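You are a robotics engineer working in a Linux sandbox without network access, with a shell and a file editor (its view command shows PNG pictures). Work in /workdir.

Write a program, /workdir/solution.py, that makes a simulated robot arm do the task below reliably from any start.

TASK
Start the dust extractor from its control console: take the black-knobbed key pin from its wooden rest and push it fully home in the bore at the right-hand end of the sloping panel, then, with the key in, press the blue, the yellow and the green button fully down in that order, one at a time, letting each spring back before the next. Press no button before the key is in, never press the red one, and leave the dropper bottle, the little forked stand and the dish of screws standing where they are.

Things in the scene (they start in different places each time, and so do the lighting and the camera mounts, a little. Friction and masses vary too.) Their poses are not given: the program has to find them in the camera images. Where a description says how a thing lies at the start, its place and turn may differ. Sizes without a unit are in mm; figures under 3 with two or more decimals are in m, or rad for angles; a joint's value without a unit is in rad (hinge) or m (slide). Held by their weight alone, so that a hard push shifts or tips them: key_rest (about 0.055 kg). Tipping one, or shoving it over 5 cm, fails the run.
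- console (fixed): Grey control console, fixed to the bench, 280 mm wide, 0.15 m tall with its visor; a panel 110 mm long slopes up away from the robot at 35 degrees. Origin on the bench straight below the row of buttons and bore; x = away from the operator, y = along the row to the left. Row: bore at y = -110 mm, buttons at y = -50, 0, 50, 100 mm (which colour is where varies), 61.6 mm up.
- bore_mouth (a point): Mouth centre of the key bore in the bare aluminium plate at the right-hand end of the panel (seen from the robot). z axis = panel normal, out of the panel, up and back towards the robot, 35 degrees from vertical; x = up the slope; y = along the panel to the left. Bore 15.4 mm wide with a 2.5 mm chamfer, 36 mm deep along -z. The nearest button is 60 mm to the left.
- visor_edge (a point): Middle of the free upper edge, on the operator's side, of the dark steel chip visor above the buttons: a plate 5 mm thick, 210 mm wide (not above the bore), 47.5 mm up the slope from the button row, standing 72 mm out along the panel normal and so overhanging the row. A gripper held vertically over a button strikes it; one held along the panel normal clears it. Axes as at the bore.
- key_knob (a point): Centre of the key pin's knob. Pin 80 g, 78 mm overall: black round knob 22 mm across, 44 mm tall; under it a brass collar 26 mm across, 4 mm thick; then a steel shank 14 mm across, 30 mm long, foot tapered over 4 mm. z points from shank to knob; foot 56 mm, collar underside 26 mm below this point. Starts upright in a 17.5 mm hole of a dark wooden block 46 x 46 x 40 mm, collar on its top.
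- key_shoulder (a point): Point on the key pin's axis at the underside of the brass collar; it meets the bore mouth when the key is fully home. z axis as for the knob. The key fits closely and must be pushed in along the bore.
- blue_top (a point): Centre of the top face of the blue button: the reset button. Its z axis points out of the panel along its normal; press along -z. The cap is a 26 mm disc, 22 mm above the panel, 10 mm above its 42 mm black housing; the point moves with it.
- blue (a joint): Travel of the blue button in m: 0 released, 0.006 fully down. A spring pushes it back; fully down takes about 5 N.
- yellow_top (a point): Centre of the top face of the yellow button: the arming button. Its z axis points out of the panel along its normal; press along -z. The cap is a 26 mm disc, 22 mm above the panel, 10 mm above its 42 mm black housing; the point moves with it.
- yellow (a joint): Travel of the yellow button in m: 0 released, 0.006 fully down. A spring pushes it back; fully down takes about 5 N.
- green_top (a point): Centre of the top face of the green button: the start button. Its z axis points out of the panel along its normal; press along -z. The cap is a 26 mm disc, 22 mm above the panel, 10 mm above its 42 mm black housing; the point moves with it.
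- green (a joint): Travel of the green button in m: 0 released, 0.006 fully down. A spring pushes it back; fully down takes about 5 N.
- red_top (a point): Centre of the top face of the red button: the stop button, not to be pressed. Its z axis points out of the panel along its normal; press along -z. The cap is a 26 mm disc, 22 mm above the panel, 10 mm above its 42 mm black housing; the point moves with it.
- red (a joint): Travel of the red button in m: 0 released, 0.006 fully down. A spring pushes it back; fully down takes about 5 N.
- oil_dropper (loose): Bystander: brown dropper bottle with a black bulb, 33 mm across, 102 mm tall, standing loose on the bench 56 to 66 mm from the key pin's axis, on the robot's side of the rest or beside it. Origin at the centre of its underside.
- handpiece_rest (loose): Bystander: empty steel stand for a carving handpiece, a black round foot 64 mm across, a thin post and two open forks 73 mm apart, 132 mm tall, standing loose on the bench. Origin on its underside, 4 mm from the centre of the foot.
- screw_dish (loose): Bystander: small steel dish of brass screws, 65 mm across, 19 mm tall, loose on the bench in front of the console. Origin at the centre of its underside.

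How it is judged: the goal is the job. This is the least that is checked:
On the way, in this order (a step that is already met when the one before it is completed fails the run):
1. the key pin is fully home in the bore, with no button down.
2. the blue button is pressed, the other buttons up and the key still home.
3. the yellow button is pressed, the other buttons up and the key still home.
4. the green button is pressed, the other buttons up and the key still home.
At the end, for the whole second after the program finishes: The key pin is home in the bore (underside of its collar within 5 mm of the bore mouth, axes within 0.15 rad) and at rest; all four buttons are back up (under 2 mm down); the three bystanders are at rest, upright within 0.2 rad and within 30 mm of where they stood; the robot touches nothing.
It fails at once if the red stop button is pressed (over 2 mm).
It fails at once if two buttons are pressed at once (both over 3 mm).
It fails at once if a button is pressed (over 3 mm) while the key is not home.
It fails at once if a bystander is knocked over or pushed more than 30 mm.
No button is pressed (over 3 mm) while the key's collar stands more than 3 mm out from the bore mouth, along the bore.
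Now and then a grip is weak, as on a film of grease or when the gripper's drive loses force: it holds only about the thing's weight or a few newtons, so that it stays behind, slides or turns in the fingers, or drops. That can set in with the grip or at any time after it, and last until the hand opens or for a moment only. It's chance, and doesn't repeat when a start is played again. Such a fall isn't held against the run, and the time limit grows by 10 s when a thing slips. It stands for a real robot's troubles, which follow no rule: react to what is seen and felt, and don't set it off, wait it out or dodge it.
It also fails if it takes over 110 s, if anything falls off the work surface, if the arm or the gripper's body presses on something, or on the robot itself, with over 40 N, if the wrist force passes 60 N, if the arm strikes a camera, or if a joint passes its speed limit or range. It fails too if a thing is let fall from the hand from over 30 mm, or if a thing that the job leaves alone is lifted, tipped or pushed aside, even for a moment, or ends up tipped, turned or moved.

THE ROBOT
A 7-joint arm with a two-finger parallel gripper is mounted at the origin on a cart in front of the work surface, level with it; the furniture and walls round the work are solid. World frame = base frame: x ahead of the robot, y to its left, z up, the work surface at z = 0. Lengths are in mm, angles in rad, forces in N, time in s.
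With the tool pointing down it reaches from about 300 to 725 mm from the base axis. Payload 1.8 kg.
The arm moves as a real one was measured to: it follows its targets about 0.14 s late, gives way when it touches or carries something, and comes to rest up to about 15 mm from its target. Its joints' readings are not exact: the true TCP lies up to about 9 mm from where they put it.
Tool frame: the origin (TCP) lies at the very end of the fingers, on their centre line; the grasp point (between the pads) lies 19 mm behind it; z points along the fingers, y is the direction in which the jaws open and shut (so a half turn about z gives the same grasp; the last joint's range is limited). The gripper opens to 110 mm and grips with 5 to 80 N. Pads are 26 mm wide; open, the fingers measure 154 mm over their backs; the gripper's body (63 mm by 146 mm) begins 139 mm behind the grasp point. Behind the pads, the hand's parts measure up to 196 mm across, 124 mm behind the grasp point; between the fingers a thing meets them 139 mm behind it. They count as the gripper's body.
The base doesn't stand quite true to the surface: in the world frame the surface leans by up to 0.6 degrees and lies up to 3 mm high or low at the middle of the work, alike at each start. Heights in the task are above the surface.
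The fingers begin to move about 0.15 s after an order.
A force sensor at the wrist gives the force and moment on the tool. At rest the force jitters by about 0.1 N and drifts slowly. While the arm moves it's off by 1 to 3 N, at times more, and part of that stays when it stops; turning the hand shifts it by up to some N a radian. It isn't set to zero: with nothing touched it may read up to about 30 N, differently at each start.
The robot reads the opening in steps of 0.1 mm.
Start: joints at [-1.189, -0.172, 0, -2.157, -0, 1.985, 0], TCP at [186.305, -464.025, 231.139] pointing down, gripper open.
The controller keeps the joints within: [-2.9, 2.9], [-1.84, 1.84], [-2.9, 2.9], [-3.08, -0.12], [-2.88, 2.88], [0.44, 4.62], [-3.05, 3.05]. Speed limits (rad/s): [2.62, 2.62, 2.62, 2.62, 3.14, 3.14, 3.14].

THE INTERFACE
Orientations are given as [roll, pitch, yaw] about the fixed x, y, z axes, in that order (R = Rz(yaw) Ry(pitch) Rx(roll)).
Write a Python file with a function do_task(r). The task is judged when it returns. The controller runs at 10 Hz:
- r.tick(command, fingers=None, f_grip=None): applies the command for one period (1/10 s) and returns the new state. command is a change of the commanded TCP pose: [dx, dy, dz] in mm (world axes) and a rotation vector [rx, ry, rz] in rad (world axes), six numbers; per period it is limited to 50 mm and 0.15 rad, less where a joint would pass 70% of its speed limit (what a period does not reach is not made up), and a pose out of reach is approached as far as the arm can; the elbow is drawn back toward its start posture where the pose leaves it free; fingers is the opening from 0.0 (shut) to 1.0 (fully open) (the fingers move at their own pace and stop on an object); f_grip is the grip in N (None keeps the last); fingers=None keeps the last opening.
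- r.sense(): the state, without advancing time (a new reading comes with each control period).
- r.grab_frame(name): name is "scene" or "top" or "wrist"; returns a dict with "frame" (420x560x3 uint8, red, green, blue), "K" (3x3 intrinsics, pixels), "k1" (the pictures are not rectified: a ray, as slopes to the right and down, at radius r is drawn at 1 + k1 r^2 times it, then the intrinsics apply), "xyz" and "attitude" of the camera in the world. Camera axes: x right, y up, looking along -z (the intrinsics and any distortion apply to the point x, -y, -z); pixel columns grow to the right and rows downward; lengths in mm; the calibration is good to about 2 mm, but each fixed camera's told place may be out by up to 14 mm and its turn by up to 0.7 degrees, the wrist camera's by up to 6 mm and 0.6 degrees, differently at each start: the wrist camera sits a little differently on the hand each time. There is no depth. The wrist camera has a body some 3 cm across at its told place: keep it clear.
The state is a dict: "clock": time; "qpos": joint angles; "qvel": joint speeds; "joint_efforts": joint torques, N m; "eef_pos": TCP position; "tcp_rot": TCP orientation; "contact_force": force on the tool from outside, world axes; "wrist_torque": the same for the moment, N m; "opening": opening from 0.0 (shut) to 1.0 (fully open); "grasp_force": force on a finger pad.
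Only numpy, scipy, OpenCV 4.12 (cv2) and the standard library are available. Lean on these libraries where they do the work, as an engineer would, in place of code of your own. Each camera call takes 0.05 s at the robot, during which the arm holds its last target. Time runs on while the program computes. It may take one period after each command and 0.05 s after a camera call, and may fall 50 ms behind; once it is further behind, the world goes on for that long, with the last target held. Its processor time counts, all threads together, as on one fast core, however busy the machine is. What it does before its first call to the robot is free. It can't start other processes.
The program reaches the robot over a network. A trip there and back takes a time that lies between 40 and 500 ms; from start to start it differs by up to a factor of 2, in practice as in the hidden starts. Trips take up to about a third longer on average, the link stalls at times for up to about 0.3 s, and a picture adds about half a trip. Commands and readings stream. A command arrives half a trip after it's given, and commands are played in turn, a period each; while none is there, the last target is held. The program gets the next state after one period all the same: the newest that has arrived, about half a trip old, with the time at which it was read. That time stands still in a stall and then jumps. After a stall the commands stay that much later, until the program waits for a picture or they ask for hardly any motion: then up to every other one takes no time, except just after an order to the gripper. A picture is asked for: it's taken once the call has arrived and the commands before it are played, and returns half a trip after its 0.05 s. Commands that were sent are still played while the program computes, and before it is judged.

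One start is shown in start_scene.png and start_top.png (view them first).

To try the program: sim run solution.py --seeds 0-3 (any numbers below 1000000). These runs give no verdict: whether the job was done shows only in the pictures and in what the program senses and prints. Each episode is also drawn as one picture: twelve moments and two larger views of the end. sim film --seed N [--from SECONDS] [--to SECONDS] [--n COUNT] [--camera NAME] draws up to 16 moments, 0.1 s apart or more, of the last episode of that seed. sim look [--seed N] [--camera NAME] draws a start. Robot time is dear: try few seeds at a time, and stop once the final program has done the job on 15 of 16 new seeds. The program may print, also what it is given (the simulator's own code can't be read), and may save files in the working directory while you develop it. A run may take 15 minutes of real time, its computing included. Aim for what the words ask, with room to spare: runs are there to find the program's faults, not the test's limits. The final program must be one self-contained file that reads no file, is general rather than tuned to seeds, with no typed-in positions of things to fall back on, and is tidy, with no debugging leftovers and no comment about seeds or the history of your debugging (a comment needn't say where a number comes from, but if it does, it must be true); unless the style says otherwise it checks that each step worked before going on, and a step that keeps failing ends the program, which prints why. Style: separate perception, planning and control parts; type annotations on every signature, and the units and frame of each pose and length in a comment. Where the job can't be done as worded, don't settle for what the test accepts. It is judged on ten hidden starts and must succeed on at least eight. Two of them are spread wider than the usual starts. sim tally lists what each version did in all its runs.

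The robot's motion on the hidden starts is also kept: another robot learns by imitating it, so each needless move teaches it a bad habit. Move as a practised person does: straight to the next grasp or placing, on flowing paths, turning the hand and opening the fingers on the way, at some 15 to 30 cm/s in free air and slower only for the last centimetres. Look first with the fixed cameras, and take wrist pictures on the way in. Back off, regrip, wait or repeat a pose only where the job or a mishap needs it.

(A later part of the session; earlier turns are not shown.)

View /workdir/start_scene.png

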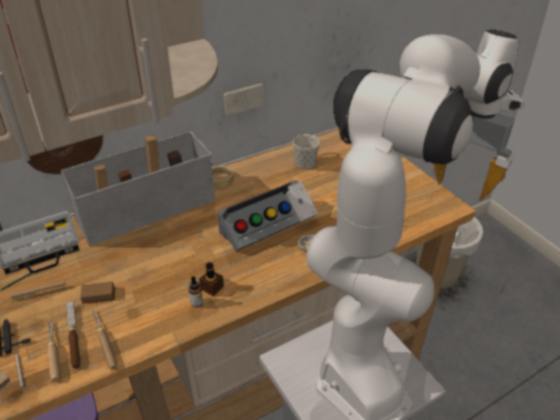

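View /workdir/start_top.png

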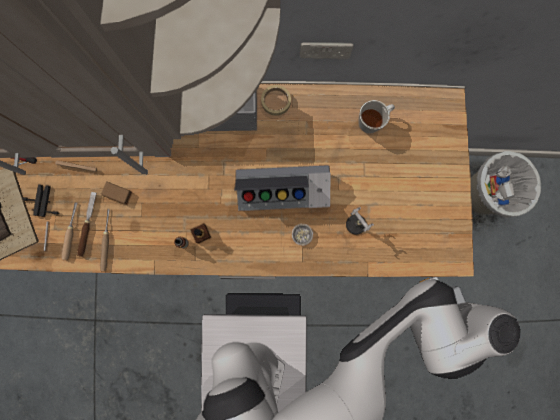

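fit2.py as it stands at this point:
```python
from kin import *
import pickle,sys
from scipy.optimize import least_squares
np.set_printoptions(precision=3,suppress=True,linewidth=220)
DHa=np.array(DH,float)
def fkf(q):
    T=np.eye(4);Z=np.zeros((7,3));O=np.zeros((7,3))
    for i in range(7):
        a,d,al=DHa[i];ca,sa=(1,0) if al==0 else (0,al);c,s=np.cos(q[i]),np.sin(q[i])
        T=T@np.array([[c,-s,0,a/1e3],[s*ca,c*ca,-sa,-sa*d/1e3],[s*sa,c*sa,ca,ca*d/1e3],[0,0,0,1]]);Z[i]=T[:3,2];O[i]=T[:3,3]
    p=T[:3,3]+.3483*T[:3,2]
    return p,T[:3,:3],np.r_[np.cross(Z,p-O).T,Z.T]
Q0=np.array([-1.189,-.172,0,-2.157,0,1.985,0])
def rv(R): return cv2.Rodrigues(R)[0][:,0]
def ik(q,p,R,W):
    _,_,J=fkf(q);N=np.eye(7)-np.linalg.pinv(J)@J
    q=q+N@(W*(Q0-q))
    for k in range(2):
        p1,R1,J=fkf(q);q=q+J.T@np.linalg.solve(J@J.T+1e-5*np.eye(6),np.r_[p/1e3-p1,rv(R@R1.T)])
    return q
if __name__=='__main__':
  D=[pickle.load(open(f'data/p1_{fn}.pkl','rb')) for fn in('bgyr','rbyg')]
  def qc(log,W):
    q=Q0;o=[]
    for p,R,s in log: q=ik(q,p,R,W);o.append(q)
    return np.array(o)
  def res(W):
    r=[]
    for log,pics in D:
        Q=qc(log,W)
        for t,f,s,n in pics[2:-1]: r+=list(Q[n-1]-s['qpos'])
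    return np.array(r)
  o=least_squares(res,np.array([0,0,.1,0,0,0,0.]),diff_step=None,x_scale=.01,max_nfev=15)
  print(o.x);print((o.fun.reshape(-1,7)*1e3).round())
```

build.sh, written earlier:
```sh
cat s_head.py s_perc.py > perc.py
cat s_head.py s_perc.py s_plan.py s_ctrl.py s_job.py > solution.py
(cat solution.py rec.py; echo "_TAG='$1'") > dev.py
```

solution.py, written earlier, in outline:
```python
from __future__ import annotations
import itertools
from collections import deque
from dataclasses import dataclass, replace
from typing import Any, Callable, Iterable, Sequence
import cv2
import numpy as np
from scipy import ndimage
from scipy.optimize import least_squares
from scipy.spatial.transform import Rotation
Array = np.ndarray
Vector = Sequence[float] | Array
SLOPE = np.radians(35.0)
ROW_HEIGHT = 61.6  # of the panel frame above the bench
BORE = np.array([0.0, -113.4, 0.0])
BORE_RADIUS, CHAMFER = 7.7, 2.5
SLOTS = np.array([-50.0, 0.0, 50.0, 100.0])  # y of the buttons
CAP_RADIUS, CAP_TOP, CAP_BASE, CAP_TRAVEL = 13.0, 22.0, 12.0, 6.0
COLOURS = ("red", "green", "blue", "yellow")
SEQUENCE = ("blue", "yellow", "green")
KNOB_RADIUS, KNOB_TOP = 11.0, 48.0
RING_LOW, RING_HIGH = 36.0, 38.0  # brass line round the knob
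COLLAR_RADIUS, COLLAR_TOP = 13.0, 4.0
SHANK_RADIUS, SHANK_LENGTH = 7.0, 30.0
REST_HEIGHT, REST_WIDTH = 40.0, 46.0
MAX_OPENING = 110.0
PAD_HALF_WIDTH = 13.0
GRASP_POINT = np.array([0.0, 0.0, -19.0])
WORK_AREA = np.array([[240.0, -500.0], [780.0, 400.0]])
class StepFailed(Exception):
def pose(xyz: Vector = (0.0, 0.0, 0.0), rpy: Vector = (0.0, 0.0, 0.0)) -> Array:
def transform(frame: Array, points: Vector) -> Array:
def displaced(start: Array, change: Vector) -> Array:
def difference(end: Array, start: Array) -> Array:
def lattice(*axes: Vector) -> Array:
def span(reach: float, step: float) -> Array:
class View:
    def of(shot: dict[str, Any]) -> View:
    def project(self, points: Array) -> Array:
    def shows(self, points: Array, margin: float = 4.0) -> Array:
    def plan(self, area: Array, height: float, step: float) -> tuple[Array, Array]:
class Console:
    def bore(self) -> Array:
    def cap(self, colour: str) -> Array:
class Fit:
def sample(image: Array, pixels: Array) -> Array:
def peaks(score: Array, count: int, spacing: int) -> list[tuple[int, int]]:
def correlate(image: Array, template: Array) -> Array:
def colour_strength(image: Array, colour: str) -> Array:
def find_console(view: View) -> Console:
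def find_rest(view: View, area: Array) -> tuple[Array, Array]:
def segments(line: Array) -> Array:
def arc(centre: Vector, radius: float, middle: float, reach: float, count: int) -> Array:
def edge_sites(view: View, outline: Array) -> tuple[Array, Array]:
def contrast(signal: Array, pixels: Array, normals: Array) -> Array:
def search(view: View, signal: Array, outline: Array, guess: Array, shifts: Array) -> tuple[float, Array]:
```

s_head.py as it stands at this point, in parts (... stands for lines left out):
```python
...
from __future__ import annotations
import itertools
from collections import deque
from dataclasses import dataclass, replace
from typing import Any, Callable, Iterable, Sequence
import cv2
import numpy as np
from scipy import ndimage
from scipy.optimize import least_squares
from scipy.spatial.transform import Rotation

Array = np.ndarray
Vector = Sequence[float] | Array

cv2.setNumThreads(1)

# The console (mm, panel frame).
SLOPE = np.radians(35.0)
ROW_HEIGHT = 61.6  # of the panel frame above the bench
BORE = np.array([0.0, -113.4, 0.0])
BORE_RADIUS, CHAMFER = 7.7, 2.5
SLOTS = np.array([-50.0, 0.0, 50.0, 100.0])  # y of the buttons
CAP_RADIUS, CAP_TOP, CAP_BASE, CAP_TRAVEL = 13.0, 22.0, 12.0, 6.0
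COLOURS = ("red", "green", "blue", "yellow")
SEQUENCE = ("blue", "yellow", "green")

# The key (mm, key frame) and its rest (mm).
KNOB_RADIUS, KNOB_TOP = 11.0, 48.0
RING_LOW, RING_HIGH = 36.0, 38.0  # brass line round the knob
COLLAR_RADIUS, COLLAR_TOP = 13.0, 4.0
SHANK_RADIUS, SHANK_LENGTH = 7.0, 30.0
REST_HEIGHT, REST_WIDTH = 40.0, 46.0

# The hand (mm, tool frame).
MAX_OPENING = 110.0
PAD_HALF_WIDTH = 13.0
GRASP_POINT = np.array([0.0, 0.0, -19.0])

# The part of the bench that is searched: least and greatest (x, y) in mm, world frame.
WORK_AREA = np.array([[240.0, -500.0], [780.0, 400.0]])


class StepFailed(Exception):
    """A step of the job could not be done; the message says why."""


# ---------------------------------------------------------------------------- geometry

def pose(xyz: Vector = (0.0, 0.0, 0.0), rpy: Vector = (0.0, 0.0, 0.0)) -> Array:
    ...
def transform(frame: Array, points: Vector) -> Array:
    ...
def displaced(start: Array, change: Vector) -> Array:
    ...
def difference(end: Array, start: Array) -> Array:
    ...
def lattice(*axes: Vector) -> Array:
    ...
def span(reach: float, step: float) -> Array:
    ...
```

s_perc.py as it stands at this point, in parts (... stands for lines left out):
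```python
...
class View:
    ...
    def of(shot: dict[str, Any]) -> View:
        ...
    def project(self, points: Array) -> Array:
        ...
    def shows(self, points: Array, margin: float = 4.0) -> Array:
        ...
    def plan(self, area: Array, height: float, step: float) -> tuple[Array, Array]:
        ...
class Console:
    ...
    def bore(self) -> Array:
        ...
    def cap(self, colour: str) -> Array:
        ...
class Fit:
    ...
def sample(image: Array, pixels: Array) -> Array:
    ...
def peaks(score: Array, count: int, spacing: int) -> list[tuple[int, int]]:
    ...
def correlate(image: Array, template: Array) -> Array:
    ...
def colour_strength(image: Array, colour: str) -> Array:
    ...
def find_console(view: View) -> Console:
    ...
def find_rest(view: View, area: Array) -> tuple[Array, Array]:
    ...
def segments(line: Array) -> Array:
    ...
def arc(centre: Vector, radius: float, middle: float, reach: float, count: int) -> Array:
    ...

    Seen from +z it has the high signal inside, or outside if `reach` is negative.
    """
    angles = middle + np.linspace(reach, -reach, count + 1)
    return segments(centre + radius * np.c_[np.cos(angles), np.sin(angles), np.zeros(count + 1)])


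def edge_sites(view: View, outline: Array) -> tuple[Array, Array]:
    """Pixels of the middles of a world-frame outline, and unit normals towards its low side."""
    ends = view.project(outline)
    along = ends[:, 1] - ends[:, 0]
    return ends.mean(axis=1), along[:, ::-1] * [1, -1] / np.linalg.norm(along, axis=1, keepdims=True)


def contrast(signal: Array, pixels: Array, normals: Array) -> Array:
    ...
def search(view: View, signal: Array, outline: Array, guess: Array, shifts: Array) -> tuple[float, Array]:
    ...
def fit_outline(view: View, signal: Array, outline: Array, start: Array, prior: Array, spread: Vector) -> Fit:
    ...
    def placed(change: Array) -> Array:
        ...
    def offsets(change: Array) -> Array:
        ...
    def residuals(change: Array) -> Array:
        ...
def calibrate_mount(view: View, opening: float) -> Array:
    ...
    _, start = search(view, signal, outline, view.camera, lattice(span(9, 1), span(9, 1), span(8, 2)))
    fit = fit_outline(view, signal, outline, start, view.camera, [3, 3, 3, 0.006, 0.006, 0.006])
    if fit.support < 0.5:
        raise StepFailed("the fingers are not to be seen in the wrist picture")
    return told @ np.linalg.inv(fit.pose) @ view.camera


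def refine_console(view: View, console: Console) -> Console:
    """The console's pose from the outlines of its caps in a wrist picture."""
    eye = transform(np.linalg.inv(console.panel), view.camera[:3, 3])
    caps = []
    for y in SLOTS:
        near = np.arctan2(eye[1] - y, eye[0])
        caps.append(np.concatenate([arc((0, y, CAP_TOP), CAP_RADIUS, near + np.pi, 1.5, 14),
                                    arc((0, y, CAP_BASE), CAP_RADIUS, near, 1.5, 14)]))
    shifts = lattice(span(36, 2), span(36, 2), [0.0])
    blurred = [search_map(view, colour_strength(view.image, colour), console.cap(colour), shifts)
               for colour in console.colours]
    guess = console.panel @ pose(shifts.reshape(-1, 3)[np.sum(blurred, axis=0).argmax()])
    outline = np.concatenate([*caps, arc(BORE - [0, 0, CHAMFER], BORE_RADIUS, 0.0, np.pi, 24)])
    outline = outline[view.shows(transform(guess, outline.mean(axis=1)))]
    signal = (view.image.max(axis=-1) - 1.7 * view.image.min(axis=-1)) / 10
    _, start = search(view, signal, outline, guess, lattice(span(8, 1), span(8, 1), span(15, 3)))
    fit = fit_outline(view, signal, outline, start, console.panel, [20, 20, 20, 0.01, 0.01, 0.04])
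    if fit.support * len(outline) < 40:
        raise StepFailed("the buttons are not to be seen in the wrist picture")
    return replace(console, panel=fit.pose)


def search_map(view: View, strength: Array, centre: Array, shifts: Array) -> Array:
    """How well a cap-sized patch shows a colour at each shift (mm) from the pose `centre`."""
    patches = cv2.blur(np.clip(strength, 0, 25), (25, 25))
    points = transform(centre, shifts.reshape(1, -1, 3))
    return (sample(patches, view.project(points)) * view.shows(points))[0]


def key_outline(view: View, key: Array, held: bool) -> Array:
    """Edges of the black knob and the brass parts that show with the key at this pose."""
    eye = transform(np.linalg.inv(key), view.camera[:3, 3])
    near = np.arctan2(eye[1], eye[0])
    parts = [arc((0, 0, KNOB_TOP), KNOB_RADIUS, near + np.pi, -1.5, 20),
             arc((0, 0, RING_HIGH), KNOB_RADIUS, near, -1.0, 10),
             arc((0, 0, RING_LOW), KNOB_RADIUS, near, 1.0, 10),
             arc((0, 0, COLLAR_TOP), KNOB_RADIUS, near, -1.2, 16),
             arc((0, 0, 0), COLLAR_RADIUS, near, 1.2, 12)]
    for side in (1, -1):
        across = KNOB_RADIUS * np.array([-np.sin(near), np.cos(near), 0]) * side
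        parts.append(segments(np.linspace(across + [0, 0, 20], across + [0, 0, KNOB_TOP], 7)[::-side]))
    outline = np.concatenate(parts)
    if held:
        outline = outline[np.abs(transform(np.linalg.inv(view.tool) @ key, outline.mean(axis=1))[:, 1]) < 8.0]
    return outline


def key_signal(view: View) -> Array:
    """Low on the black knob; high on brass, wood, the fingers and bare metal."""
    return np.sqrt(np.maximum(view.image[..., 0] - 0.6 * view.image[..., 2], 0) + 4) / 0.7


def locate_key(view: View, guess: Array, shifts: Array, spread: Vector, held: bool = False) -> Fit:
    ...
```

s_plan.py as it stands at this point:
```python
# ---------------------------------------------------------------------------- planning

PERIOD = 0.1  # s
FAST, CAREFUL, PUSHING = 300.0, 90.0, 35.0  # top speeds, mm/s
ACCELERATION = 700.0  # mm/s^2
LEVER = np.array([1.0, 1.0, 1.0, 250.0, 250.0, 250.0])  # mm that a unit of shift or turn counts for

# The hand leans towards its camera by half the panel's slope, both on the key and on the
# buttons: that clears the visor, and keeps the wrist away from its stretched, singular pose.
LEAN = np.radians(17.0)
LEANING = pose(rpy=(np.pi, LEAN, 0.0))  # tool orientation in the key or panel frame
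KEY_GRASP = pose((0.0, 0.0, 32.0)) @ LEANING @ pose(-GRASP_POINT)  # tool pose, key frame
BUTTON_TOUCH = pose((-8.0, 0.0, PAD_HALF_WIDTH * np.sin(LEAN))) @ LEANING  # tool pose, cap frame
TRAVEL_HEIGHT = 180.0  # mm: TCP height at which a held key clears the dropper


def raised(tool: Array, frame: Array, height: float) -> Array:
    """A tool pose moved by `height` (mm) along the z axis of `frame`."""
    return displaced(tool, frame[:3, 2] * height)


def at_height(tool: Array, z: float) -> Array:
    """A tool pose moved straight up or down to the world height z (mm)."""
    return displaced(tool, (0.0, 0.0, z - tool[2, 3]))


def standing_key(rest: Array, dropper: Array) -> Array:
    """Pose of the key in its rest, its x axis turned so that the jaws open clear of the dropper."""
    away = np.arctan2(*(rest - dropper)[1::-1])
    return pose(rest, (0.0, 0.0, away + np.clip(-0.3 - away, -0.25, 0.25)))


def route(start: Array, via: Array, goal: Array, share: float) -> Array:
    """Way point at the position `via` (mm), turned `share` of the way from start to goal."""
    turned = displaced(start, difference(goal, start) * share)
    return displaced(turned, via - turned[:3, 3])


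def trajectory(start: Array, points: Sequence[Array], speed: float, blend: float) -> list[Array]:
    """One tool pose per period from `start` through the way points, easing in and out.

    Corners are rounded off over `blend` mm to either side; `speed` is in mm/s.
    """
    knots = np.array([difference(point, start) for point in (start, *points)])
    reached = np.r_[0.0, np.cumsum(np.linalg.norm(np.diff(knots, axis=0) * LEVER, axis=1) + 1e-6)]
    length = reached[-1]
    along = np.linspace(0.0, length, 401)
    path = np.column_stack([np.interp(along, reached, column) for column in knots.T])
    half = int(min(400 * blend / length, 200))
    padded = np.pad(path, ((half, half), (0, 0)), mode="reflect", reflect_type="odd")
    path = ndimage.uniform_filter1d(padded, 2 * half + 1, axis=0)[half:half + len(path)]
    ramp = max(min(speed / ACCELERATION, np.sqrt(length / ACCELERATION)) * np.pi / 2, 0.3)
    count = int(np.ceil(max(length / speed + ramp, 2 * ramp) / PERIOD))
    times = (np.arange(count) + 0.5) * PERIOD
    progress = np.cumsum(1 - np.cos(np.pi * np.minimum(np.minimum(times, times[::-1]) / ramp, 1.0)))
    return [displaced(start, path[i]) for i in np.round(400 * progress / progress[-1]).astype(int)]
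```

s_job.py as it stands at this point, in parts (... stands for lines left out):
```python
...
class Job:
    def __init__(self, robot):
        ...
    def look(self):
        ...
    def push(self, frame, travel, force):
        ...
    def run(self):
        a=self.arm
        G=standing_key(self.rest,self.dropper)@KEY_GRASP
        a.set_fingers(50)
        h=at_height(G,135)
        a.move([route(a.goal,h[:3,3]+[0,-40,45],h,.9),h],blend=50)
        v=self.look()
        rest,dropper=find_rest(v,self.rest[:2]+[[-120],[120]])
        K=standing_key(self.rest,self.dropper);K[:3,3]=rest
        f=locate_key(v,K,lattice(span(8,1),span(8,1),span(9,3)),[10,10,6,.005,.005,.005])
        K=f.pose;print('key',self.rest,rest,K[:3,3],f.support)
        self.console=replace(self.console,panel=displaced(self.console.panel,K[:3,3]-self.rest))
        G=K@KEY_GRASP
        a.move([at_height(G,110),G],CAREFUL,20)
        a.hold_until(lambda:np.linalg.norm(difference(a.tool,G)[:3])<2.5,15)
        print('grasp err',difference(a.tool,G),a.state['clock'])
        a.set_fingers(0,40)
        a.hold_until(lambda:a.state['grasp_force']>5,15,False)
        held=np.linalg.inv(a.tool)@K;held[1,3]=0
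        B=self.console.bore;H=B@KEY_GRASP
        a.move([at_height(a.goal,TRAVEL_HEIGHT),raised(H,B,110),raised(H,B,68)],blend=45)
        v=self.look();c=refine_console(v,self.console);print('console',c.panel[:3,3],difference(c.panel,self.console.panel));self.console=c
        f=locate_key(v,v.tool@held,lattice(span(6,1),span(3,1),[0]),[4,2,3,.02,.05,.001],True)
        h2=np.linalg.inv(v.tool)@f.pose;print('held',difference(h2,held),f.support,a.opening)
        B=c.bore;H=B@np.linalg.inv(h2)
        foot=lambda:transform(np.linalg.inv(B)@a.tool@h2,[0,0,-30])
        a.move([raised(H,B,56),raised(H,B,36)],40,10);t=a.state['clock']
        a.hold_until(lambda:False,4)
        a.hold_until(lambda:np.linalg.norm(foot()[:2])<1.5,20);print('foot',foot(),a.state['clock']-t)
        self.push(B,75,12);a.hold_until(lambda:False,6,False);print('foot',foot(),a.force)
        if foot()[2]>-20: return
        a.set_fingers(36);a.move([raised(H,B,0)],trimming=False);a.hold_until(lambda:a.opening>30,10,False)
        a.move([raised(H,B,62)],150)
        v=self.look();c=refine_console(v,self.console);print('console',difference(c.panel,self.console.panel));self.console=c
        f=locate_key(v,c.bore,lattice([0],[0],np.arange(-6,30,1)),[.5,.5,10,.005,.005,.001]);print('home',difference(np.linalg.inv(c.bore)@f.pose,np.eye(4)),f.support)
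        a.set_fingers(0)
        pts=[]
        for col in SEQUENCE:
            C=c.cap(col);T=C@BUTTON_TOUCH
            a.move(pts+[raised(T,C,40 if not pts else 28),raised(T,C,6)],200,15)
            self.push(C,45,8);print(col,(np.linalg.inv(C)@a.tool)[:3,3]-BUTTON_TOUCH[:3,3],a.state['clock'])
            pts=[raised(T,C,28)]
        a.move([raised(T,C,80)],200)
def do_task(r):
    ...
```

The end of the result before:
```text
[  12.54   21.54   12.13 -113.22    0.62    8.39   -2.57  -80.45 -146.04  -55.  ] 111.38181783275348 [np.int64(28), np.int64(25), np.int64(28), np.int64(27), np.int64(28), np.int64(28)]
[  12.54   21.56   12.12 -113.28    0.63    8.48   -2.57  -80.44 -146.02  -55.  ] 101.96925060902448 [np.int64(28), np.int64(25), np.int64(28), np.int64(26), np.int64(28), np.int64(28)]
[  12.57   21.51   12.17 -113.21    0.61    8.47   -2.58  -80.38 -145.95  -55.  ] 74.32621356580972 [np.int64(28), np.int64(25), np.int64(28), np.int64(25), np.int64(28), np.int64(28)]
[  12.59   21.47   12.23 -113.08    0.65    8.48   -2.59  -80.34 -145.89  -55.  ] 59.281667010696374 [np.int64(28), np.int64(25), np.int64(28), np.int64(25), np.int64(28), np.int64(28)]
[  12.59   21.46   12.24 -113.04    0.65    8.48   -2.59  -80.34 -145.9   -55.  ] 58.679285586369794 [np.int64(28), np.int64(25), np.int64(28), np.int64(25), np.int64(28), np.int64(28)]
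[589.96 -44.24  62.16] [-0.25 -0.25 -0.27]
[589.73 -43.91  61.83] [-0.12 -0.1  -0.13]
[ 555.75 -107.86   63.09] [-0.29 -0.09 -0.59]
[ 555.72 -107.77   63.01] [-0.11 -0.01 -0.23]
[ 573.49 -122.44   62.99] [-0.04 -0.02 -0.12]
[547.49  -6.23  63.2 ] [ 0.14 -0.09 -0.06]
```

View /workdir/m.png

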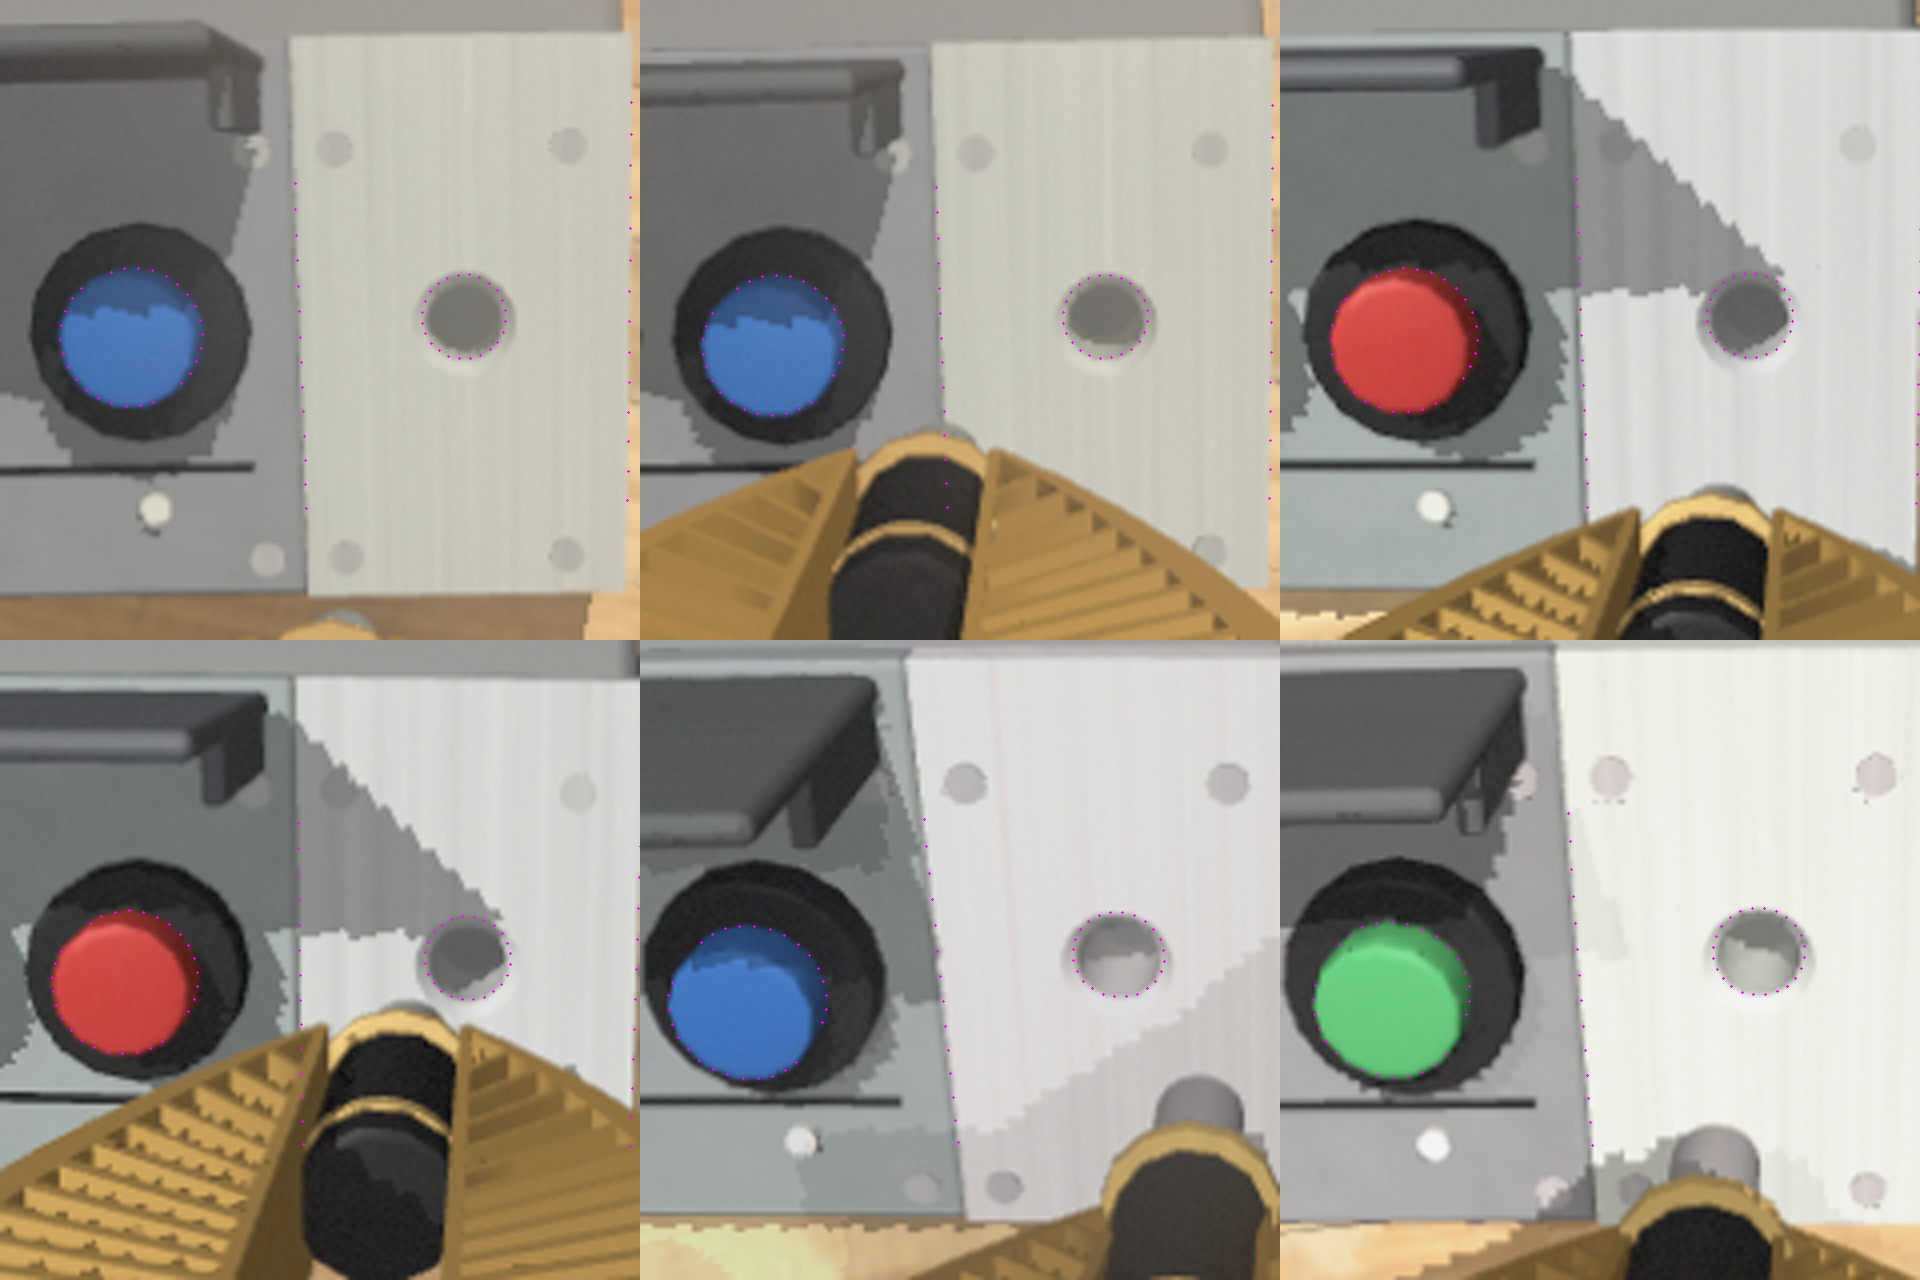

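```bash
cd /workdir; python3 - <<'E'
import re
s=open('s_head.py').read()
a=s.index('# The console (mm');b=s.index('# The hand (mm')
s=s[:a]+'''# The console (mm, panel frame).
SLOPE = np.radians(35.0)
ROW_HEIGHT = 61.6  # of the panel frame above the bench
BORE = np.array([0.0, -113.0, 0.0])  # as measured in pictures; the task's figure is -110
PLATE_SIDES = (-80.3, -146.0)  # y of the aluminium plate's edges
VISOR_EDGE = np.array([[47.5, -80.0, 72.0], [47.5, 130.0, 72.0]])  # its two ends
SLOTS = np.array([-50.0, 0.0, 50.0, 100.0])  # y of the buttons
CAP_TOP, CAP_TRAVEL = 22.0, 6.0
COLOURS = ("red", "green", "blue", "yellow")
SEQUENCE = ("blue", "yellow", "green")

# The key (mm, key frame), its rest and the dropper (mm).
KNOB_TOP, COLLAR_RADIUS = 48.0, 13.0
FOOT = np.array([0.0, 0.0, -30.0])
REST_HEIGHT, REST_WIDTH = 40.0, 46.0
DROPPER_SHAPE = ((50.0, 17.0), (75.0, 12.0), (98.0, 8.0))  # (height, radius)

# Rims as they show in pictures, bevels included: (z, radius) in mm, panel or key frame.
CAP_RIM, CAP_BASE_RIM, BORE_RIM = (21.5, 12.6), (12.2, 12.6), (-2.5, 8.4)
KNOB_RIM, KNOB_BASE_RIM, COLLAR_RIM = (47.2, 10.6), (4.3, 10.6), (0.15, 12.7)
BAND_RIMS = ((41.5, 10.7), (36.5, 10.7))  # of the brass band round the knob

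'''+s[b:]
s=s.replace('''WORK_AREA = np.array([[240.0, -500.0], [780.0, 400.0]])
''','''WORK_AREA = np.array([[240.0, -500.0], [780.0, 400.0]])
# The wall cabinet overhangs the bench at wrist height beyond this (x, y), in mm, world frame.
CABINET_CORNER = np.array([480.0, 165.0])
''')
open('s_head.py','w').write(s)

s=open('s_perc.py').read()
a=s.index('def arc(');b=s.index('def edge_sites')
s=s[:a]+'''def arc(rim: tuple[float, float], middle: float, reach: float, count: int, y: float = 0.0) -> Array:
    """Outline on a rim (z, radius) centred at `y`, `reach` (rad) to either side of the angle `middle`.

    Seen from +z it has the high signal inside, or outside if `reach` is negative.
    """
    z, radius = rim
    angles = middle + np.linspace(reach, -reach, count + 1)
    return segments(np.c_[radius * np.cos(angles), y + radius * np.sin(angles), np.full(count + 1, z)])


'''+s[b:]
a=s.index('def refine_console');b=s.index('def key_signal')
s=s[:a]+'''def refine_console(view: View, console: Console) -> Console:
    """The console's pose from its caps, bore and plate in a wrist picture."""
    shifts = lattice(span(36, 2), span(36, 2), [0.0]).reshape(1, -1, 3)
    votes = np.zeros(shifts.shape[:2])
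    for colour in COLOURS:
        patches = cv2.blur(np.clip(colour_strength(view.image, colour), 0, 25), (25, 25))
        points = transform(console.cap(colour), shifts)
        votes += sample(patches, view.project(points)) * view.shows(points)
    guess = console.panel @ pose(shifts[0, votes.argmax()])

    eye = transform(np.linalg.inv(guess), view.camera[:3, 3])
    parts = [arc(BORE_RIM, 0.0, np.pi, 24, BORE[1]),
             segments(np.linspace((25, PLATE_SIDES[0], 0), (-35, PLATE_SIDES[0], 0), 13)),
             segments(np.linspace((-35, PLATE_SIDES[1], 0), (45, PLATE_SIDES[1], 0), 13))]
    for y in SLOTS:
        near = np.arctan2(eye[1] - y, eye[0])
        parts += [arc(CAP_RIM, near + np.pi, 1.5, 14, y), arc(CAP_BASE_RIM, near, 1.5, 14, y)]
    outline = np.concatenate(parts)
    outline = outline[view.shows(transform(guess, outline.mean(axis=1)))]
    signal = (view.image.max(axis=-1) - 1.7 * view.image.min(axis=-1)) / 10  # low on bright metal
    _, start = search(view, signal, outline, guess, lattice(span(8, 1), span(8, 1), span(12, 3)))
    fit = fit_outline(view, signal, outline, start, console.panel, [20, 20, 20, 0.006, 0.006, 0.04])
    if fit.support * len(outline) < 50:
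        raise StepFailed("the console is not to be seen in the wrist picture")
    return replace(console, panel=fit.pose)


def key_outline(view: View, key: Array, held: bool) -> Array:
    """Edges of the black knob and the brass parts that show with the key at this pose."""
    eye = transform(np.linalg.inv(key), view.camera[:3, 3])
    near = np.arctan2(eye[1], eye[0])
    outline = np.concatenate([arc(KNOB_RIM, near + np.pi, -1.5, 24), arc(BAND_RIMS[0], near, -1.0, 12),
                              arc(BAND_RIMS[1], near, 1.0, 12), arc(KNOB_BASE_RIM, near, -1.3, 16),
                              arc(COLLAR_RIM, near, 1.3, 16)])
    if held:  # the pads hide the flanks
        outline = outline[np.abs(transform(np.linalg.inv(view.tool) @ key, outline.mean(axis=1))[:, 1]) < 8.5]
    return outline


'''+s[b:]
open('s_perc.py','w').write(s)

s=open('s_plan.py').read()
a=s.index('# The hand leans');b=s.index('def raised')
s=s[:a]+'''# The hand leans towards its camera by half the panel's slope, both on the key and on the
# buttons: that clears the visor, and keeps the wrist away from its stretched, singular pose.
LEAN = np.radians(17.0)
GRIP_HEIGHT = 32.0  # mm, key frame: where the pads hold the knob
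GRASP_OPENING = 44.0  # mm
TRAVEL_HEIGHT = 180.0  # mm: TCP height at which a held key clears the dropper


def key_grasp(lean: float = LEAN) -> Array:
    """Pose of the hand on the key, in the key frame; `lean` (rad) is from the key's axis."""
    return pose((0.0, 0.0, GRIP_HEIGHT), (np.pi, lean, 0.0)) @ pose(-GRASP_POINT)


'''+s[b:]
a=s.index('def standing_key');b=s.index('def route')
s=s[:a]+'''def heading(frame: Array) -> float:
    """Direction of a frame's x axis seen from above, rad."""
    return float(np.arctan2(frame[1, 0], frame[0, 0]))


def hand_clearance(tool: Array, opening: float, balls: Array) -> float:
    """Least gap (mm) between the hand and balls, given as rows of (x, y, z, radius) in mm."""
    x, y, z = transform(np.linalg.inv(tool), balls[:, :3]).T
    half_thickness = np.where(z > -110, PAD_HALF_WIDTH, 32.0)
    half_width = np.minimum(opening / 2 + 1 - 0.54 * np.minimum(z, 0), 98.0)
    gaps = np.maximum([np.abs(x) - half_thickness, np.abs(y) - half_width, z], 0)
    return float(np.min(np.linalg.norm(gaps, axis=0) - balls[:, 3]))


def cabinet_clearance(tool: Array) -> float:
    """Gap (mm) between the top of the wrist housing and the wall cabinet."""
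    short = CABINET_CORNER - transform(tool, (0.0, 0.0, -430.0))[:2]
    return float(np.linalg.norm(np.maximum(short, 0)) + min(short.max(), 0) - 55.0)


def obstacles(console: Console, dropper: Array) -> Array:
    """The visor's edge and the dropper as balls: rows of (x, y, z, radius) in mm."""
    visor = transform(console.panel, np.linspace(*VISOR_EDGE, 22))
    return np.r_[np.c_[visor, np.full(len(visor), 6.0)], [(*dropper[:2], *ball) for ball in DROPPER_SHAPE]]


def plan_standing_key(rest: Array, balls: Array, tool: Array, console: Console) -> Array:
    """Pose of the key in its rest (mm), turned for a grasp with room and little turning of the hand."""
    def cost(key: Array) -> float:
        grasp = key @ key_grasp()
        room = min(hand_clearance(raised(grasp, key, up), GRASP_OPENING, balls) for up in (0.0, 40.0))
        turning = abs(heading(key) - heading(console.panel)) + 0.5 * abs(heading(key) - heading(tool))
        return turning + (max(20 - room, 0) / 6)**2 + (max(50 - cabinet_clearance(grasp), 0) / 15)**2

    bearing = np.arctan2(rest[1], rest[0])
    yaws = np.arange(max(bearing - 2.7, -2.8), 1.6, 0.08)  # within the last joint's range
    return min((pose(rest, (0.0, 0.0, yaw)) for yaw in yaws), key=cost)


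def plan_touch(console: Console) -> Array:
    """Pose of the shut hand touching a cap, in the cap's frame; it leans less near the cabinet."""
    for lean in np.linspace(LEAN, 0.0, 5):
        leading_corner = PAD_HALF_WIDTH * np.array([np.cos(lean), 0.0, -np.sin(lean)])
        touch = pose(-leading_corner * [0.6 * lean / LEAN, 0, 1], (np.pi, lean, 0.0))
        if min(cabinet_clearance(console.cap(colour) @ touch) for colour in SEQUENCE) > 20.0:
            break
    return touch


'''+s[b:]
open('s_plan.py','w').write(s)

s=open('s_job.py').read()
s=s.replace("G=standing_key(self.rest,self.dropper)@KEY_GRASP","KEY_GRASP=key_grasp();K=plan_standing_key(self.rest,obstacles(self.console,self.dropper),a.goal,self.console);G=K@KEY_GRASP")
s=s.replace("set_fingers(50)","set_fingers(70)").replace("h=at_height(G,135)","h=at_height(displaced(G,-15*K[:3,0]),140)").replace("[0,-40,45]","[-15,-40,45]")
s=s.replace("""        rest,dropper=find_rest(v,self.rest[:2]+[[-120],[120]])
        K=standing_key(self.rest,self.dropper);K[:3,3]=rest
""","")
s=s.replace("lattice(span(8,1),span(8,1),span(9,3)),[10,10,6,.005,.005,.005])","lattice(span(42,1.2),span(42,1.2),[0]),[30,30,2,.005,.005,.001]);a.set_fingers(GRASP_OPENING)").replace("self.rest,rest,K","self.rest,heading(K),K")
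s=s.replace("[4,2,3,.02,.05,.001]","[3,2,1.5,.015,.015,.001]").replace("pts=[]","pts=[];BUTTON_TOUCH=plan_touch(c)")
s=s.replace("print('held'","print('held',a.state['grasp_force']").replace("a.state['grasp_force'],difference(h2","a.state['grasp_force'],difference(h2")
open('s_job.py','w').write(s)
E
sh build.sh b; cat > t_plan.py <<'E'
from solution import *
from fit2 import ik,Q0
np.set_printoptions(precision=1,suppress=True,linewidth=200)
g=np.random.default_rng(0);T0=pose((186.3,-464,231.1),(np.pi,0,-1.189));rows=[]
for n in range(60):
    left=n%3>0
    rest=np.array([g.uniform(370,490),g.uniform(110,290) if left else g.uniform(-390,-240),40]);an=g.uniform(-1.35,1.35);dr=rest-58*np.array([np.cos(an),np.sin(an),0])
    c=Console(pose((g.uniform(500,630),g.uniform(-150,20),61.6),(0,-SLOPE,g.uniform(-.32,.32))),('red','green','yellow','blue'))
    balls=obstacles(c,dr)
    if np.linalg.norm(balls[:22,:2]-rest[:2],axis=1).min()<90: continue
    K=plan_standing_key(rest,balls,T0,c);G=K@key_grasp();h=at_height(displaced(G,-15*K[:3,0]),140);H=c.bore@key_grasp();t=plan_touch(c)
    P=[T0]
    for pts in([route(T0,h[:3,3]+[-15,-40,45],h,.9),h],[at_height(G,110),G],[at_height(G,180),raised(H,c.bore,110),raised(H,c.bore,68)],[H],[raised(c.cap('blue')@t,c.panel,30)]): P+=trajectory(P[-1],pts,300,45)
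    q=Q0;Q=[]
    for T in P: q=ik(q,T[:3,3],T[:3,:3],np.r_[0,[.12]*6]);Q.append(q)
    Q=np.degrees(Q)
    rows.append(np.r_[rest[:2],np.degrees([an,heading(K)]),hand_clearance(G,44,balls),min(map(cabinet_clearance,P)),cabinet_clearance(G),np.degrees(np.arcsin(-t[0,2])),Q[:,3].min(),Q[:,5].min(),Q[:,5].max(),np.abs(Q[:,6]).max(),np.abs(Q[:,2]).max(),np.abs(np.diff(Q,axis=0)).max()*10,len(P)/10])
print('x y an yaw room cab cabG lean q4 q6min q6max q7 q3 vmax T');print(np.array(rows))
E
python3 t_plan.py
```

```text
x y an yaw room cab cabG lean q4 q6min q6max q7 q3 vmax T
[[ 446.4 -349.5  -71.   -50.4   20.1  155.1  552.1   17.  -164.5   97.7  160.6   53.     9.4   58.     8.1]
 [ 442.8  241.3    6.7 -126.1    9.1   32.    55.    -0.  -152.7  108.2  168.5  126.5   58.2  108.4   10.6]
 [ 406.  -326.6  -73.   -50.4   19.4  130.5  529.2   17.  -160.1  101.2  162.4   42.     9.6   56.1    7.9]
 [ 443.8  179.1   76.9  -73.1   19.5   31.8   45.9   17.  -146.3  106.5  159.    72.1   33.5   77.9    9.9]
 [ 452.6  180.   -56.5  -73.4   21.3   30.8   45.2   17.  -145.8  106.8  161.9   72.7   33.5   67.9    9.8]
 [ 428.3 -256.6   67.1  -82.5   19.3   80.2  486.9   17.  -152.8  106.4  163.9   40.1   12.9   58.4    8.2]
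 [ 441.3  170.8  -16.8  -60.2   13.4   30.4   43.5   17.  -145.5  105.9  158.4   60.9   31.1   78.3    9.8]
 [ 380.1  259.9   44.4 -106.6   19.9   58.    80.7   12.8 -161.8  103.2  166.3  108.8   49.8   63.8   10.2]
 [ 410.3 -367.5   -7.7  -18.3   22.8   77.1  515.3   17.  -143.8  100.   162.2   28.8    9.6   64.7    7.7]
 [ 418.5  145.7  -63.3  -43.8   20.5   37.1   47.5   17.  -150.3  104.7  159.5   48.3   28.1   74.1    9.5]
 [ 393.9  279.6  -20.9  -91.8    8.9   33.9   35.1   17.  -163.2  103.3  159.6   99.3   46.6   82.4   10.7]
 [ 422.8 -246.8   -0.    18.3   20.8  150.4  319.    17.  -156.1  107.2  158.1   56.7   12.6   56.8    8. ]
 [ 483.9  192.8   39.9 -110.1   19.4   22.9   37.9   17.  -153.3  109.5  159.7  108.2   44.    85.7   10.5]
 [ 419.8  242.2   32.7 -115.5   18.5   52.1   61.3   17.  -153.6  106.5  157.4  115.8   52.3   79.2   10.9]
 [ 481.3 -244.8  -75.1  -55.    20.3   63.3  453.2   17.  -145.   101.4  158.8   43.2   14.4   64.7    8.3]
 [ 387.9  285.1   60.3  -95.5   22.    39.2   48.6   17.  -155.1  102.9  161.7  103.2   48.4   69.    10.5]
 [ 466.2  276.2  -36.2 -124.1    3.6   17.7   26.1   17.  -153.1  108.4  161.4  137.2   64.    84.    11.2]
 [ 374.9 -280.2   17.7   -4.6   19.5   62.8  399.8   17.  -165.1  105.5  166.7   39.    27.    61.     7.9]
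 [ 461.   202.3   66.4 -117.3   25.9   32.6   46.6   17.  -165.   109.1  166.7  115.    48.7   68.1   10.2]
 [ 411.3  187.5   72.1  -79.8   20.3   40.2   51.9   17.  -149.7  105.3  162.2   77.7   35.7   69.     9.9]
 [ 476.6 -356.1  -58.1  -36.7   19.8  113.5  537.9   17.  -155.6   94.8  162.3   37.7   11.2   80.3    8. ]
 [ 467.2  210.9  -32.7  -93.7   13.1    7.2   21.9   17.  -152.7  107.9  162.4   94.2   40.2   76.4   10.2]
 [ 485.1  176.5    8.1 -134.7   15.6   38.5   53.5    8.5 -153.3  111.2  167.2  130.4   55.6   72.5   10.5]
 [ 418.8 -253.5  -70.7  -50.4   20.2  137.4  456.1   17.  -145.9  103.1  158.1   48.9   15.9   68.7    8. ]
 [ 371.2  175.7  -65.2  -60.6   23.6   44.1   51.4   17.  -151.4  102.7  159.    60.7   31.6   79.9    9.9]
 [ 483.3  132.8   56.4  -93.5   19.4   82.2   97.2   17.  -159.8  109.3  163.2   85.2   34.1   75.5    9.9]
 [ 428.7 -243.5   42.6   18.3   18.7  192.6  315.7   17.  -157.5  106.9  157.8   59.1   12.8   60.3    8. ]
 [ 475.8  201.9  -24.1  -85.9   13.    13.    27.9   17.  -145.5  107.9  160.2   86.2   36.8   70.1   10.1]
 [ 475.6  256.2   26.  -126.4   20.5   11.8   20.9   17.  -150.3  109.3  161.3  136.4   62.1   79.1   11. ]
 [ 473.3 -352.9  -55.5  -32.1   19.1   30.2  526.8   12.8 -149.6   95.3  164.6   42.6   12.1   85.8    7.9]
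 [ 417.5  273.8    9.5 -121.4    7.7   61.    70.2   17.  -154.9  106.   160.1  124.9   58.9   77.4   11.1]
 [ 432.8  126.    74.6  -74.3   18.9   86.5  100.4   17.  -149.9  106.8  157.3   66.8   30.7   83.4    9.9]
 [ 487.4 -301.5  -27.9  -13.8   22.    70.   440.1   17.  -159.1   97.9  165.8   29.1   18.8   94.6    8. ]
 [ 439.3  218.4   71.5 -109.9   26.8   34.    46.1   17.  -162.7  107.6  160.9  108.7   47.3   81.8   10.6]
 [ 391.3  179.9  -67.6  -65.8   23.7   38.1   47.7   17.  -150.2  103.9  159.8   65.5   32.8   73.3    9.9]
 [ 474.8 -319.2   63.8  -87.1   19.9   45.1  549.2    4.2 -149.6  103.6  168.6   75.5    9.1   93.4    8.5]
 [ 378.8  122.7   57.1  -90.9   18.4   50.6  137.4   17.  -157.4  105.4  163.5   77.6   33.4   63.     9.6]
 [ 450.8  167.2   32.6 -116.    18.8   64.1   78.7   17.  -154.2  109.3  159.7  107.8   44.6   85.3   10.5]
 [ 381.1 -303.2  -46.8  -22.9   18.9  146.3  460.    17.  -147.1  103.1  157.    54.3   18.2   51.2    7.9]
 [ 392.   283.3   46.6 -100.5   17.9   46.3   54.9   17.  -155.2  103.3  162.2  107.4   50.2   74.3   10.6]
 [ 448.6  274.5  -67.3 -123.2   12.9   32.    42.3   17.  -152.6  107.7  161.3  132.5   62.2   78.3   10.9]
 [ 489.3 -272.8   -2.2  -18.3   21.5   37.6  420.6   12.8 -157.    98.6  165.6   51.7   22.5   88.7    8. ]
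 [ 455.   252.    46.3 -125.7   26.3   31.4   40.7   17.  -157.9  108.5  165.6  130.8   60.5   69.9   10.6]
 [ 413.5  185.1    6.4 -130.6   12.    81.7  106.2   17.  -161.6  108.2  166.2  120.7   51.5   70.    10.3]
 [ 459.3 -262.2  -55.9  -32.1   18.9  100.3  436.    17.  -149.4  100.5  158.6   49.2   14.5   59.9    8.1]
 [ 471.3  186.3   74.2  -78.1   20.5   26.6   41.3   17.  -144.8  107.5  158.2   77.7   34.4   81.6   10.1]
 [ 479.7  195.7   56.3  -95.8   20.4   19.7   34.7   17.  -148.2  108.6  158.4   94.5   39.1   84.5   10.4]
 [ 438.5 -375.9  -16.8   -4.6   22.4  131.1  495.5   17.  -159.3   99.5  163.4   34.9   11.8   83.8    7.9]
 [ 420.8  215.5  -58.4  -95.5   14.6   32.9   43.8   17.  -151.   106.   158.5   94.6   41.9   80.7   10.4]
 [ 477.6  215.   -71.1 -130.5   13.3   21.7   35.4   17.  -149.6  110.2  161.3  131.9   58.3   81.3   11. ]
 [ 433.9 -268.    76.9  -73.3   19.5  145.   493.3   17.  -152.7  104.7  161.6   38.6   11.3   68.6    8. ]
 [ 460.4  189.1   13.7 -132.4   17.4   50.2   64.6   17.  -160.4  110.2  165.7  126.    55.1   70.9   10.5]
 [ 392.9  265.3   10.  -120.7    7.5   54.    93.4    8.5 -156.8  104.5  166.9  121.8   56.    69.6   10.6]
 [ 453.5 -340.8  -50.2  -27.5   19.3   89.8  506.3   17.  -144.4   97.9  161.5   25.3   10.4   73.5    7.8]
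 [ 483.2  145.9    1.9  -41.6   13.4   34.    44.    17.  -163.6  106.6  156.9   66.6   27.1   82.5    9.7]
 [ 464.7  210.2  -42.9 -107.4   12.5   17.3   31.3   17.  -150.1  108.6  158.   107.    45.1   80.1   10.8]
 [ 456.  -293.1   17.2    0.    21.2  177.8  403.1   17.  -161.   101.8  160.9   49.8   12.2   90.     7.7]
 [ 417.3  288.6   65.6 -110.9   26.8   45.2   50.5   17.  -160.3  105.2  161.7  118.9   55.7   78.8   10.9]
 [ 386.4  166.3   33.4 -117.7   19.9   75.7  127.7   17.  -161.   106.3  160.6  106.2   44.    69.    10.3]]
```

```bash
cd /workdir; python3 - <<'E'
s=open('s_head.py').read()
s=s.replace('''# The wall cabinet overhangs the bench at wrist height beyond this (x, y), in mm, world frame.
CABINET_CORNER = np.array([480.0, 165.0])
''','''# Keep-out zone for the wrist, (x, y) in mm, world frame: the wall cabinet overhangs the bench
# beyond its corner, and its handle stands out in front.
CABINET_CORNER, CABINET_HANDLE = np.array([522.0, 170.0]), np.array([483.0, 223.0])
''');open('s_head.py','w').write(s)
s=open('s_plan.py').read()
s=s.replace('''    short = CABINET_CORNER - transform(tool, (0.0, 0.0, -430.0))[:2]
    return float(np.linalg.norm(np.maximum(short, 0)) + min(short.max(), 0) - 55.0)
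''','''    wrist = transform(tool, (0.0, 0.0, -430.0))[:2]
    short = CABINET_CORNER - wrist
    to_body = np.linalg.norm(np.maximum(short, 0)) + min(short.max(), 0)
    return float(min(to_body, np.linalg.norm(CABINET_HANDLE - wrist)) - 55.0)
''').replace("bearing - 2.7, -2.8","bearing - 2.85, -2.75").replace("(max(20 - room, 0) / 6)**2","(max(20 - room, 0) / 5)**2").replace("> 20.0:","> 30.0:")
open('s_plan.py','w').write(s)
E
sh build.sh b; python3 t_plan.py | tr -d '[]' | awk 'NR==1 || $5<15 || $6<30'; sim run dev.py --seeds 3-5
```

```text
x y an yaw room cab cabG lean q4 q6min q6max q7 q3 vmax T
  442.8  241.3    6.7 -134.7   14.8   51.7   86.6   -0.  -153.5  108.7  168.4  131.7   72.   108.2   10.7
  441.3  170.8  -16.8  -55.    14.4   32.8   43.4   17.  -145.2  105.7  158.4   56.9   30.4   76.2    9.8
  393.9  279.6  -20.9  -82.1   13.1   33.5   40.7   17.  -163.2  102.9  159.6   90.8   43.8   79.3   10.5
  466.2  276.2  -36.2 -100.6   12.5    6.8   20.6   17.  -153.1  107.3  158.   109.3   48.1   81.8   10.9
  467.2  210.9  -32.7  -93.2   13.3   33.2   45.2   17.  -152.7  107.9  162.4   93.6   40.    76.2   10.2
  475.8  201.9  -24.1  -85.3   13.1   27.    40.1   17.  -145.4  107.8  160.2   85.7   36.6   69.9   10.1
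  417.5  273.8    9.5 -130.    13.6   81.4   93.6   17.  -155.7  106.3  160.2  129.2   71.7   76.3   11.2
  448.6  274.5  -67.3 -104.3   14.6   23.7   36.3   17.  -150.9  106.7  160.6  112.6   50.8   75.4   10.7
  477.6  215.   -71.1  -97.8   17.8   28.3   40.8   17.  -148.6  108.4  159.    98.8   41.2   84.2   10.5
  392.9  265.3   10.  -129.3   13.4   43.4  118.7   17.  -157.5  104.8  165.3  128.3   63.3   64.2   10.6
  483.2  145.9    1.9  -36.5   14.3   31.7   40.6   17.  -163.6  106.4  156.9   66.6   26.7   80.2    9.7
  464.7  210.2  -42.9 -102.3   13.3   46.3   58.2   17.  -150.1  108.3  158.   102.    42.9   85.4   10.7
seed 3: ran (33.59 s, 0.5 s of it while the program computed)
  peaks (forces smoothed over 0.04 s; joint_speed as a share of its limit): {'wrist_N': 32.96, 'joint_speed': 0.43}
  printed:
    key [464. 130.  40.] -1.2968277823270657 [471.   148.68  37.53] 0.975
    grasp err [ 2.63  1.62  0.04  0.    0.01 -0.01] 8.1333
    console [ 611.36 -164.27   63.73] [-4.25 -8.48  4.6  -0.   -0.01  0.01]
    held 40.29725310307185 [-0.67 -0.06 -1.11 -0.   -0.    0.  ] 0.9298245614035088 19.16886877828054
    foot [2.31 1.49 4.78] 2.4083000000000006
     push 23 [-1.06  1.97 12.64]
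    foot [ -1.23  -0.08 -29.58] [-13.19   3.08  17.76]
    console [-0.29  0.22 -0.58  0.   -0.   -0.  ]
    home [-0.34  0.02  6.61 -0.   -0.01 -0.  ] 0.7625
     push 14 [0.06 1.14 4.3 ]
    blue [-7.15  4.87 -4.77] 25.1833
     push 14 [ 1.91 -1.24  0.64]
    yellow [ 4.56 -1.15 -7.54] 27.9083
     push 14 [ 1.14 -0.27  1.01]
    green [ 0.74  2.37 -8.2 ] 30.625
    data/b_3699.pkl
seed 4: ran (26.72 s, 0.55 s of it while the program computed)
  peaks (forces smoothed over 0.04 s; joint_speed as a share of its limit): {'wrist_N': 22.39, 'joint_speed': 0.39}
  printed:
    key [ 376. -334.   40.] -0.030004016203107362 [ 395.89 -349.31   40.18] 1.0
    grasp err [-1.84  1.28  0.01  0.01  0.    0.01] 6.1333
    console [ 573.64 -122.44   63.19] [-3.07 12.03  1.41 -0.   -0.    0.02]
    held 40.00005328212865 [-0.64 -0.12 -0.47 -0.01  0.    0.  ] 0.9166666666666666 19.053393665158374
    foot [-0.47 -0.69  6.17] 0.708400000000001
     push 20 [-1.45  0.52 12.57]
    foot [ -0.82  -0.01 -29.58] [-19.16   3.54  14.29]
    console [-0.14  0.18 -0.04 -0.   -0.   -0.  ]
    home [-0.48 -0.2   6.82  0.   -0.01  0.  ] 0.85
     push 14 [-0.45  0.42  5.78]
    blue [-7.85  1.11 -6.36] 18.8833
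     push 12 [-1.16  0.81  9.45]
    yellow [-3.78 -2.85 -7.1 ] 21.5917
     push 11 [0.18 0.9  8.29]
    green [-2.44 -0.28 -7.33] 23.975
    data/b_b205.pkl
seed 5: ran (30.22 s, 0.48 s of it while the program computed)
  peaks (forces smoothed over 0.04 s; joint_speed as a share of its limit): {'wrist_N': 27.6, 'joint_speed': 0.26}
  printed:
    key [426. 130.  40.] -0.5538077983942147 [431.9  137.75  37.69] 1.0
    grasp err [ 3.94  1.19  0.18 -0.    0.01 -0.  ] 7.8917
    console [547.55  -6.11  63.4 ] [-0.24 -4.67  4.11  0.   -0.01  0.01]
    held 39.991310479025515 [-0.87 -0.39 -0.59 -0.01  0.01  0.  ] 0.8983050847457628 19.16886877828054
    foot [-0.59  1.04  8.23] 0.791599999999999
     push 21 [-1.82  0.55 13.66]
    foot [ -1.23   0.07 -29.77] [-15.06  -3.82  16.5 ]
    console [-0.17  0.08 -0.63 -0.   -0.   -0.  ]
    home [-0.5  -0.33  6.25  0.   -0.01  0.  ] 0.8125
     push 13 [-1.09 -0.37 12.96]
    blue [-4.61 -5.45 -7.88] 22.0917
     push 12 [ 1.62 -2.17  8.22]
    yellow [-0.67  4.59 -7.18] 24.8
     push 12 [-0.29 -2.18  8.62]
    green [-0.02 -2.6  -7.27] 27.3
    data/b_6867.pkl
seed 3 drawn, picture: /workdir/pics/film_10_3.png
seed 4 drawn, picture: /workdir/pics/film_10_4.png
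seed 5 drawn, picture: /workdir/pics/film_10_5.png
3 run
```

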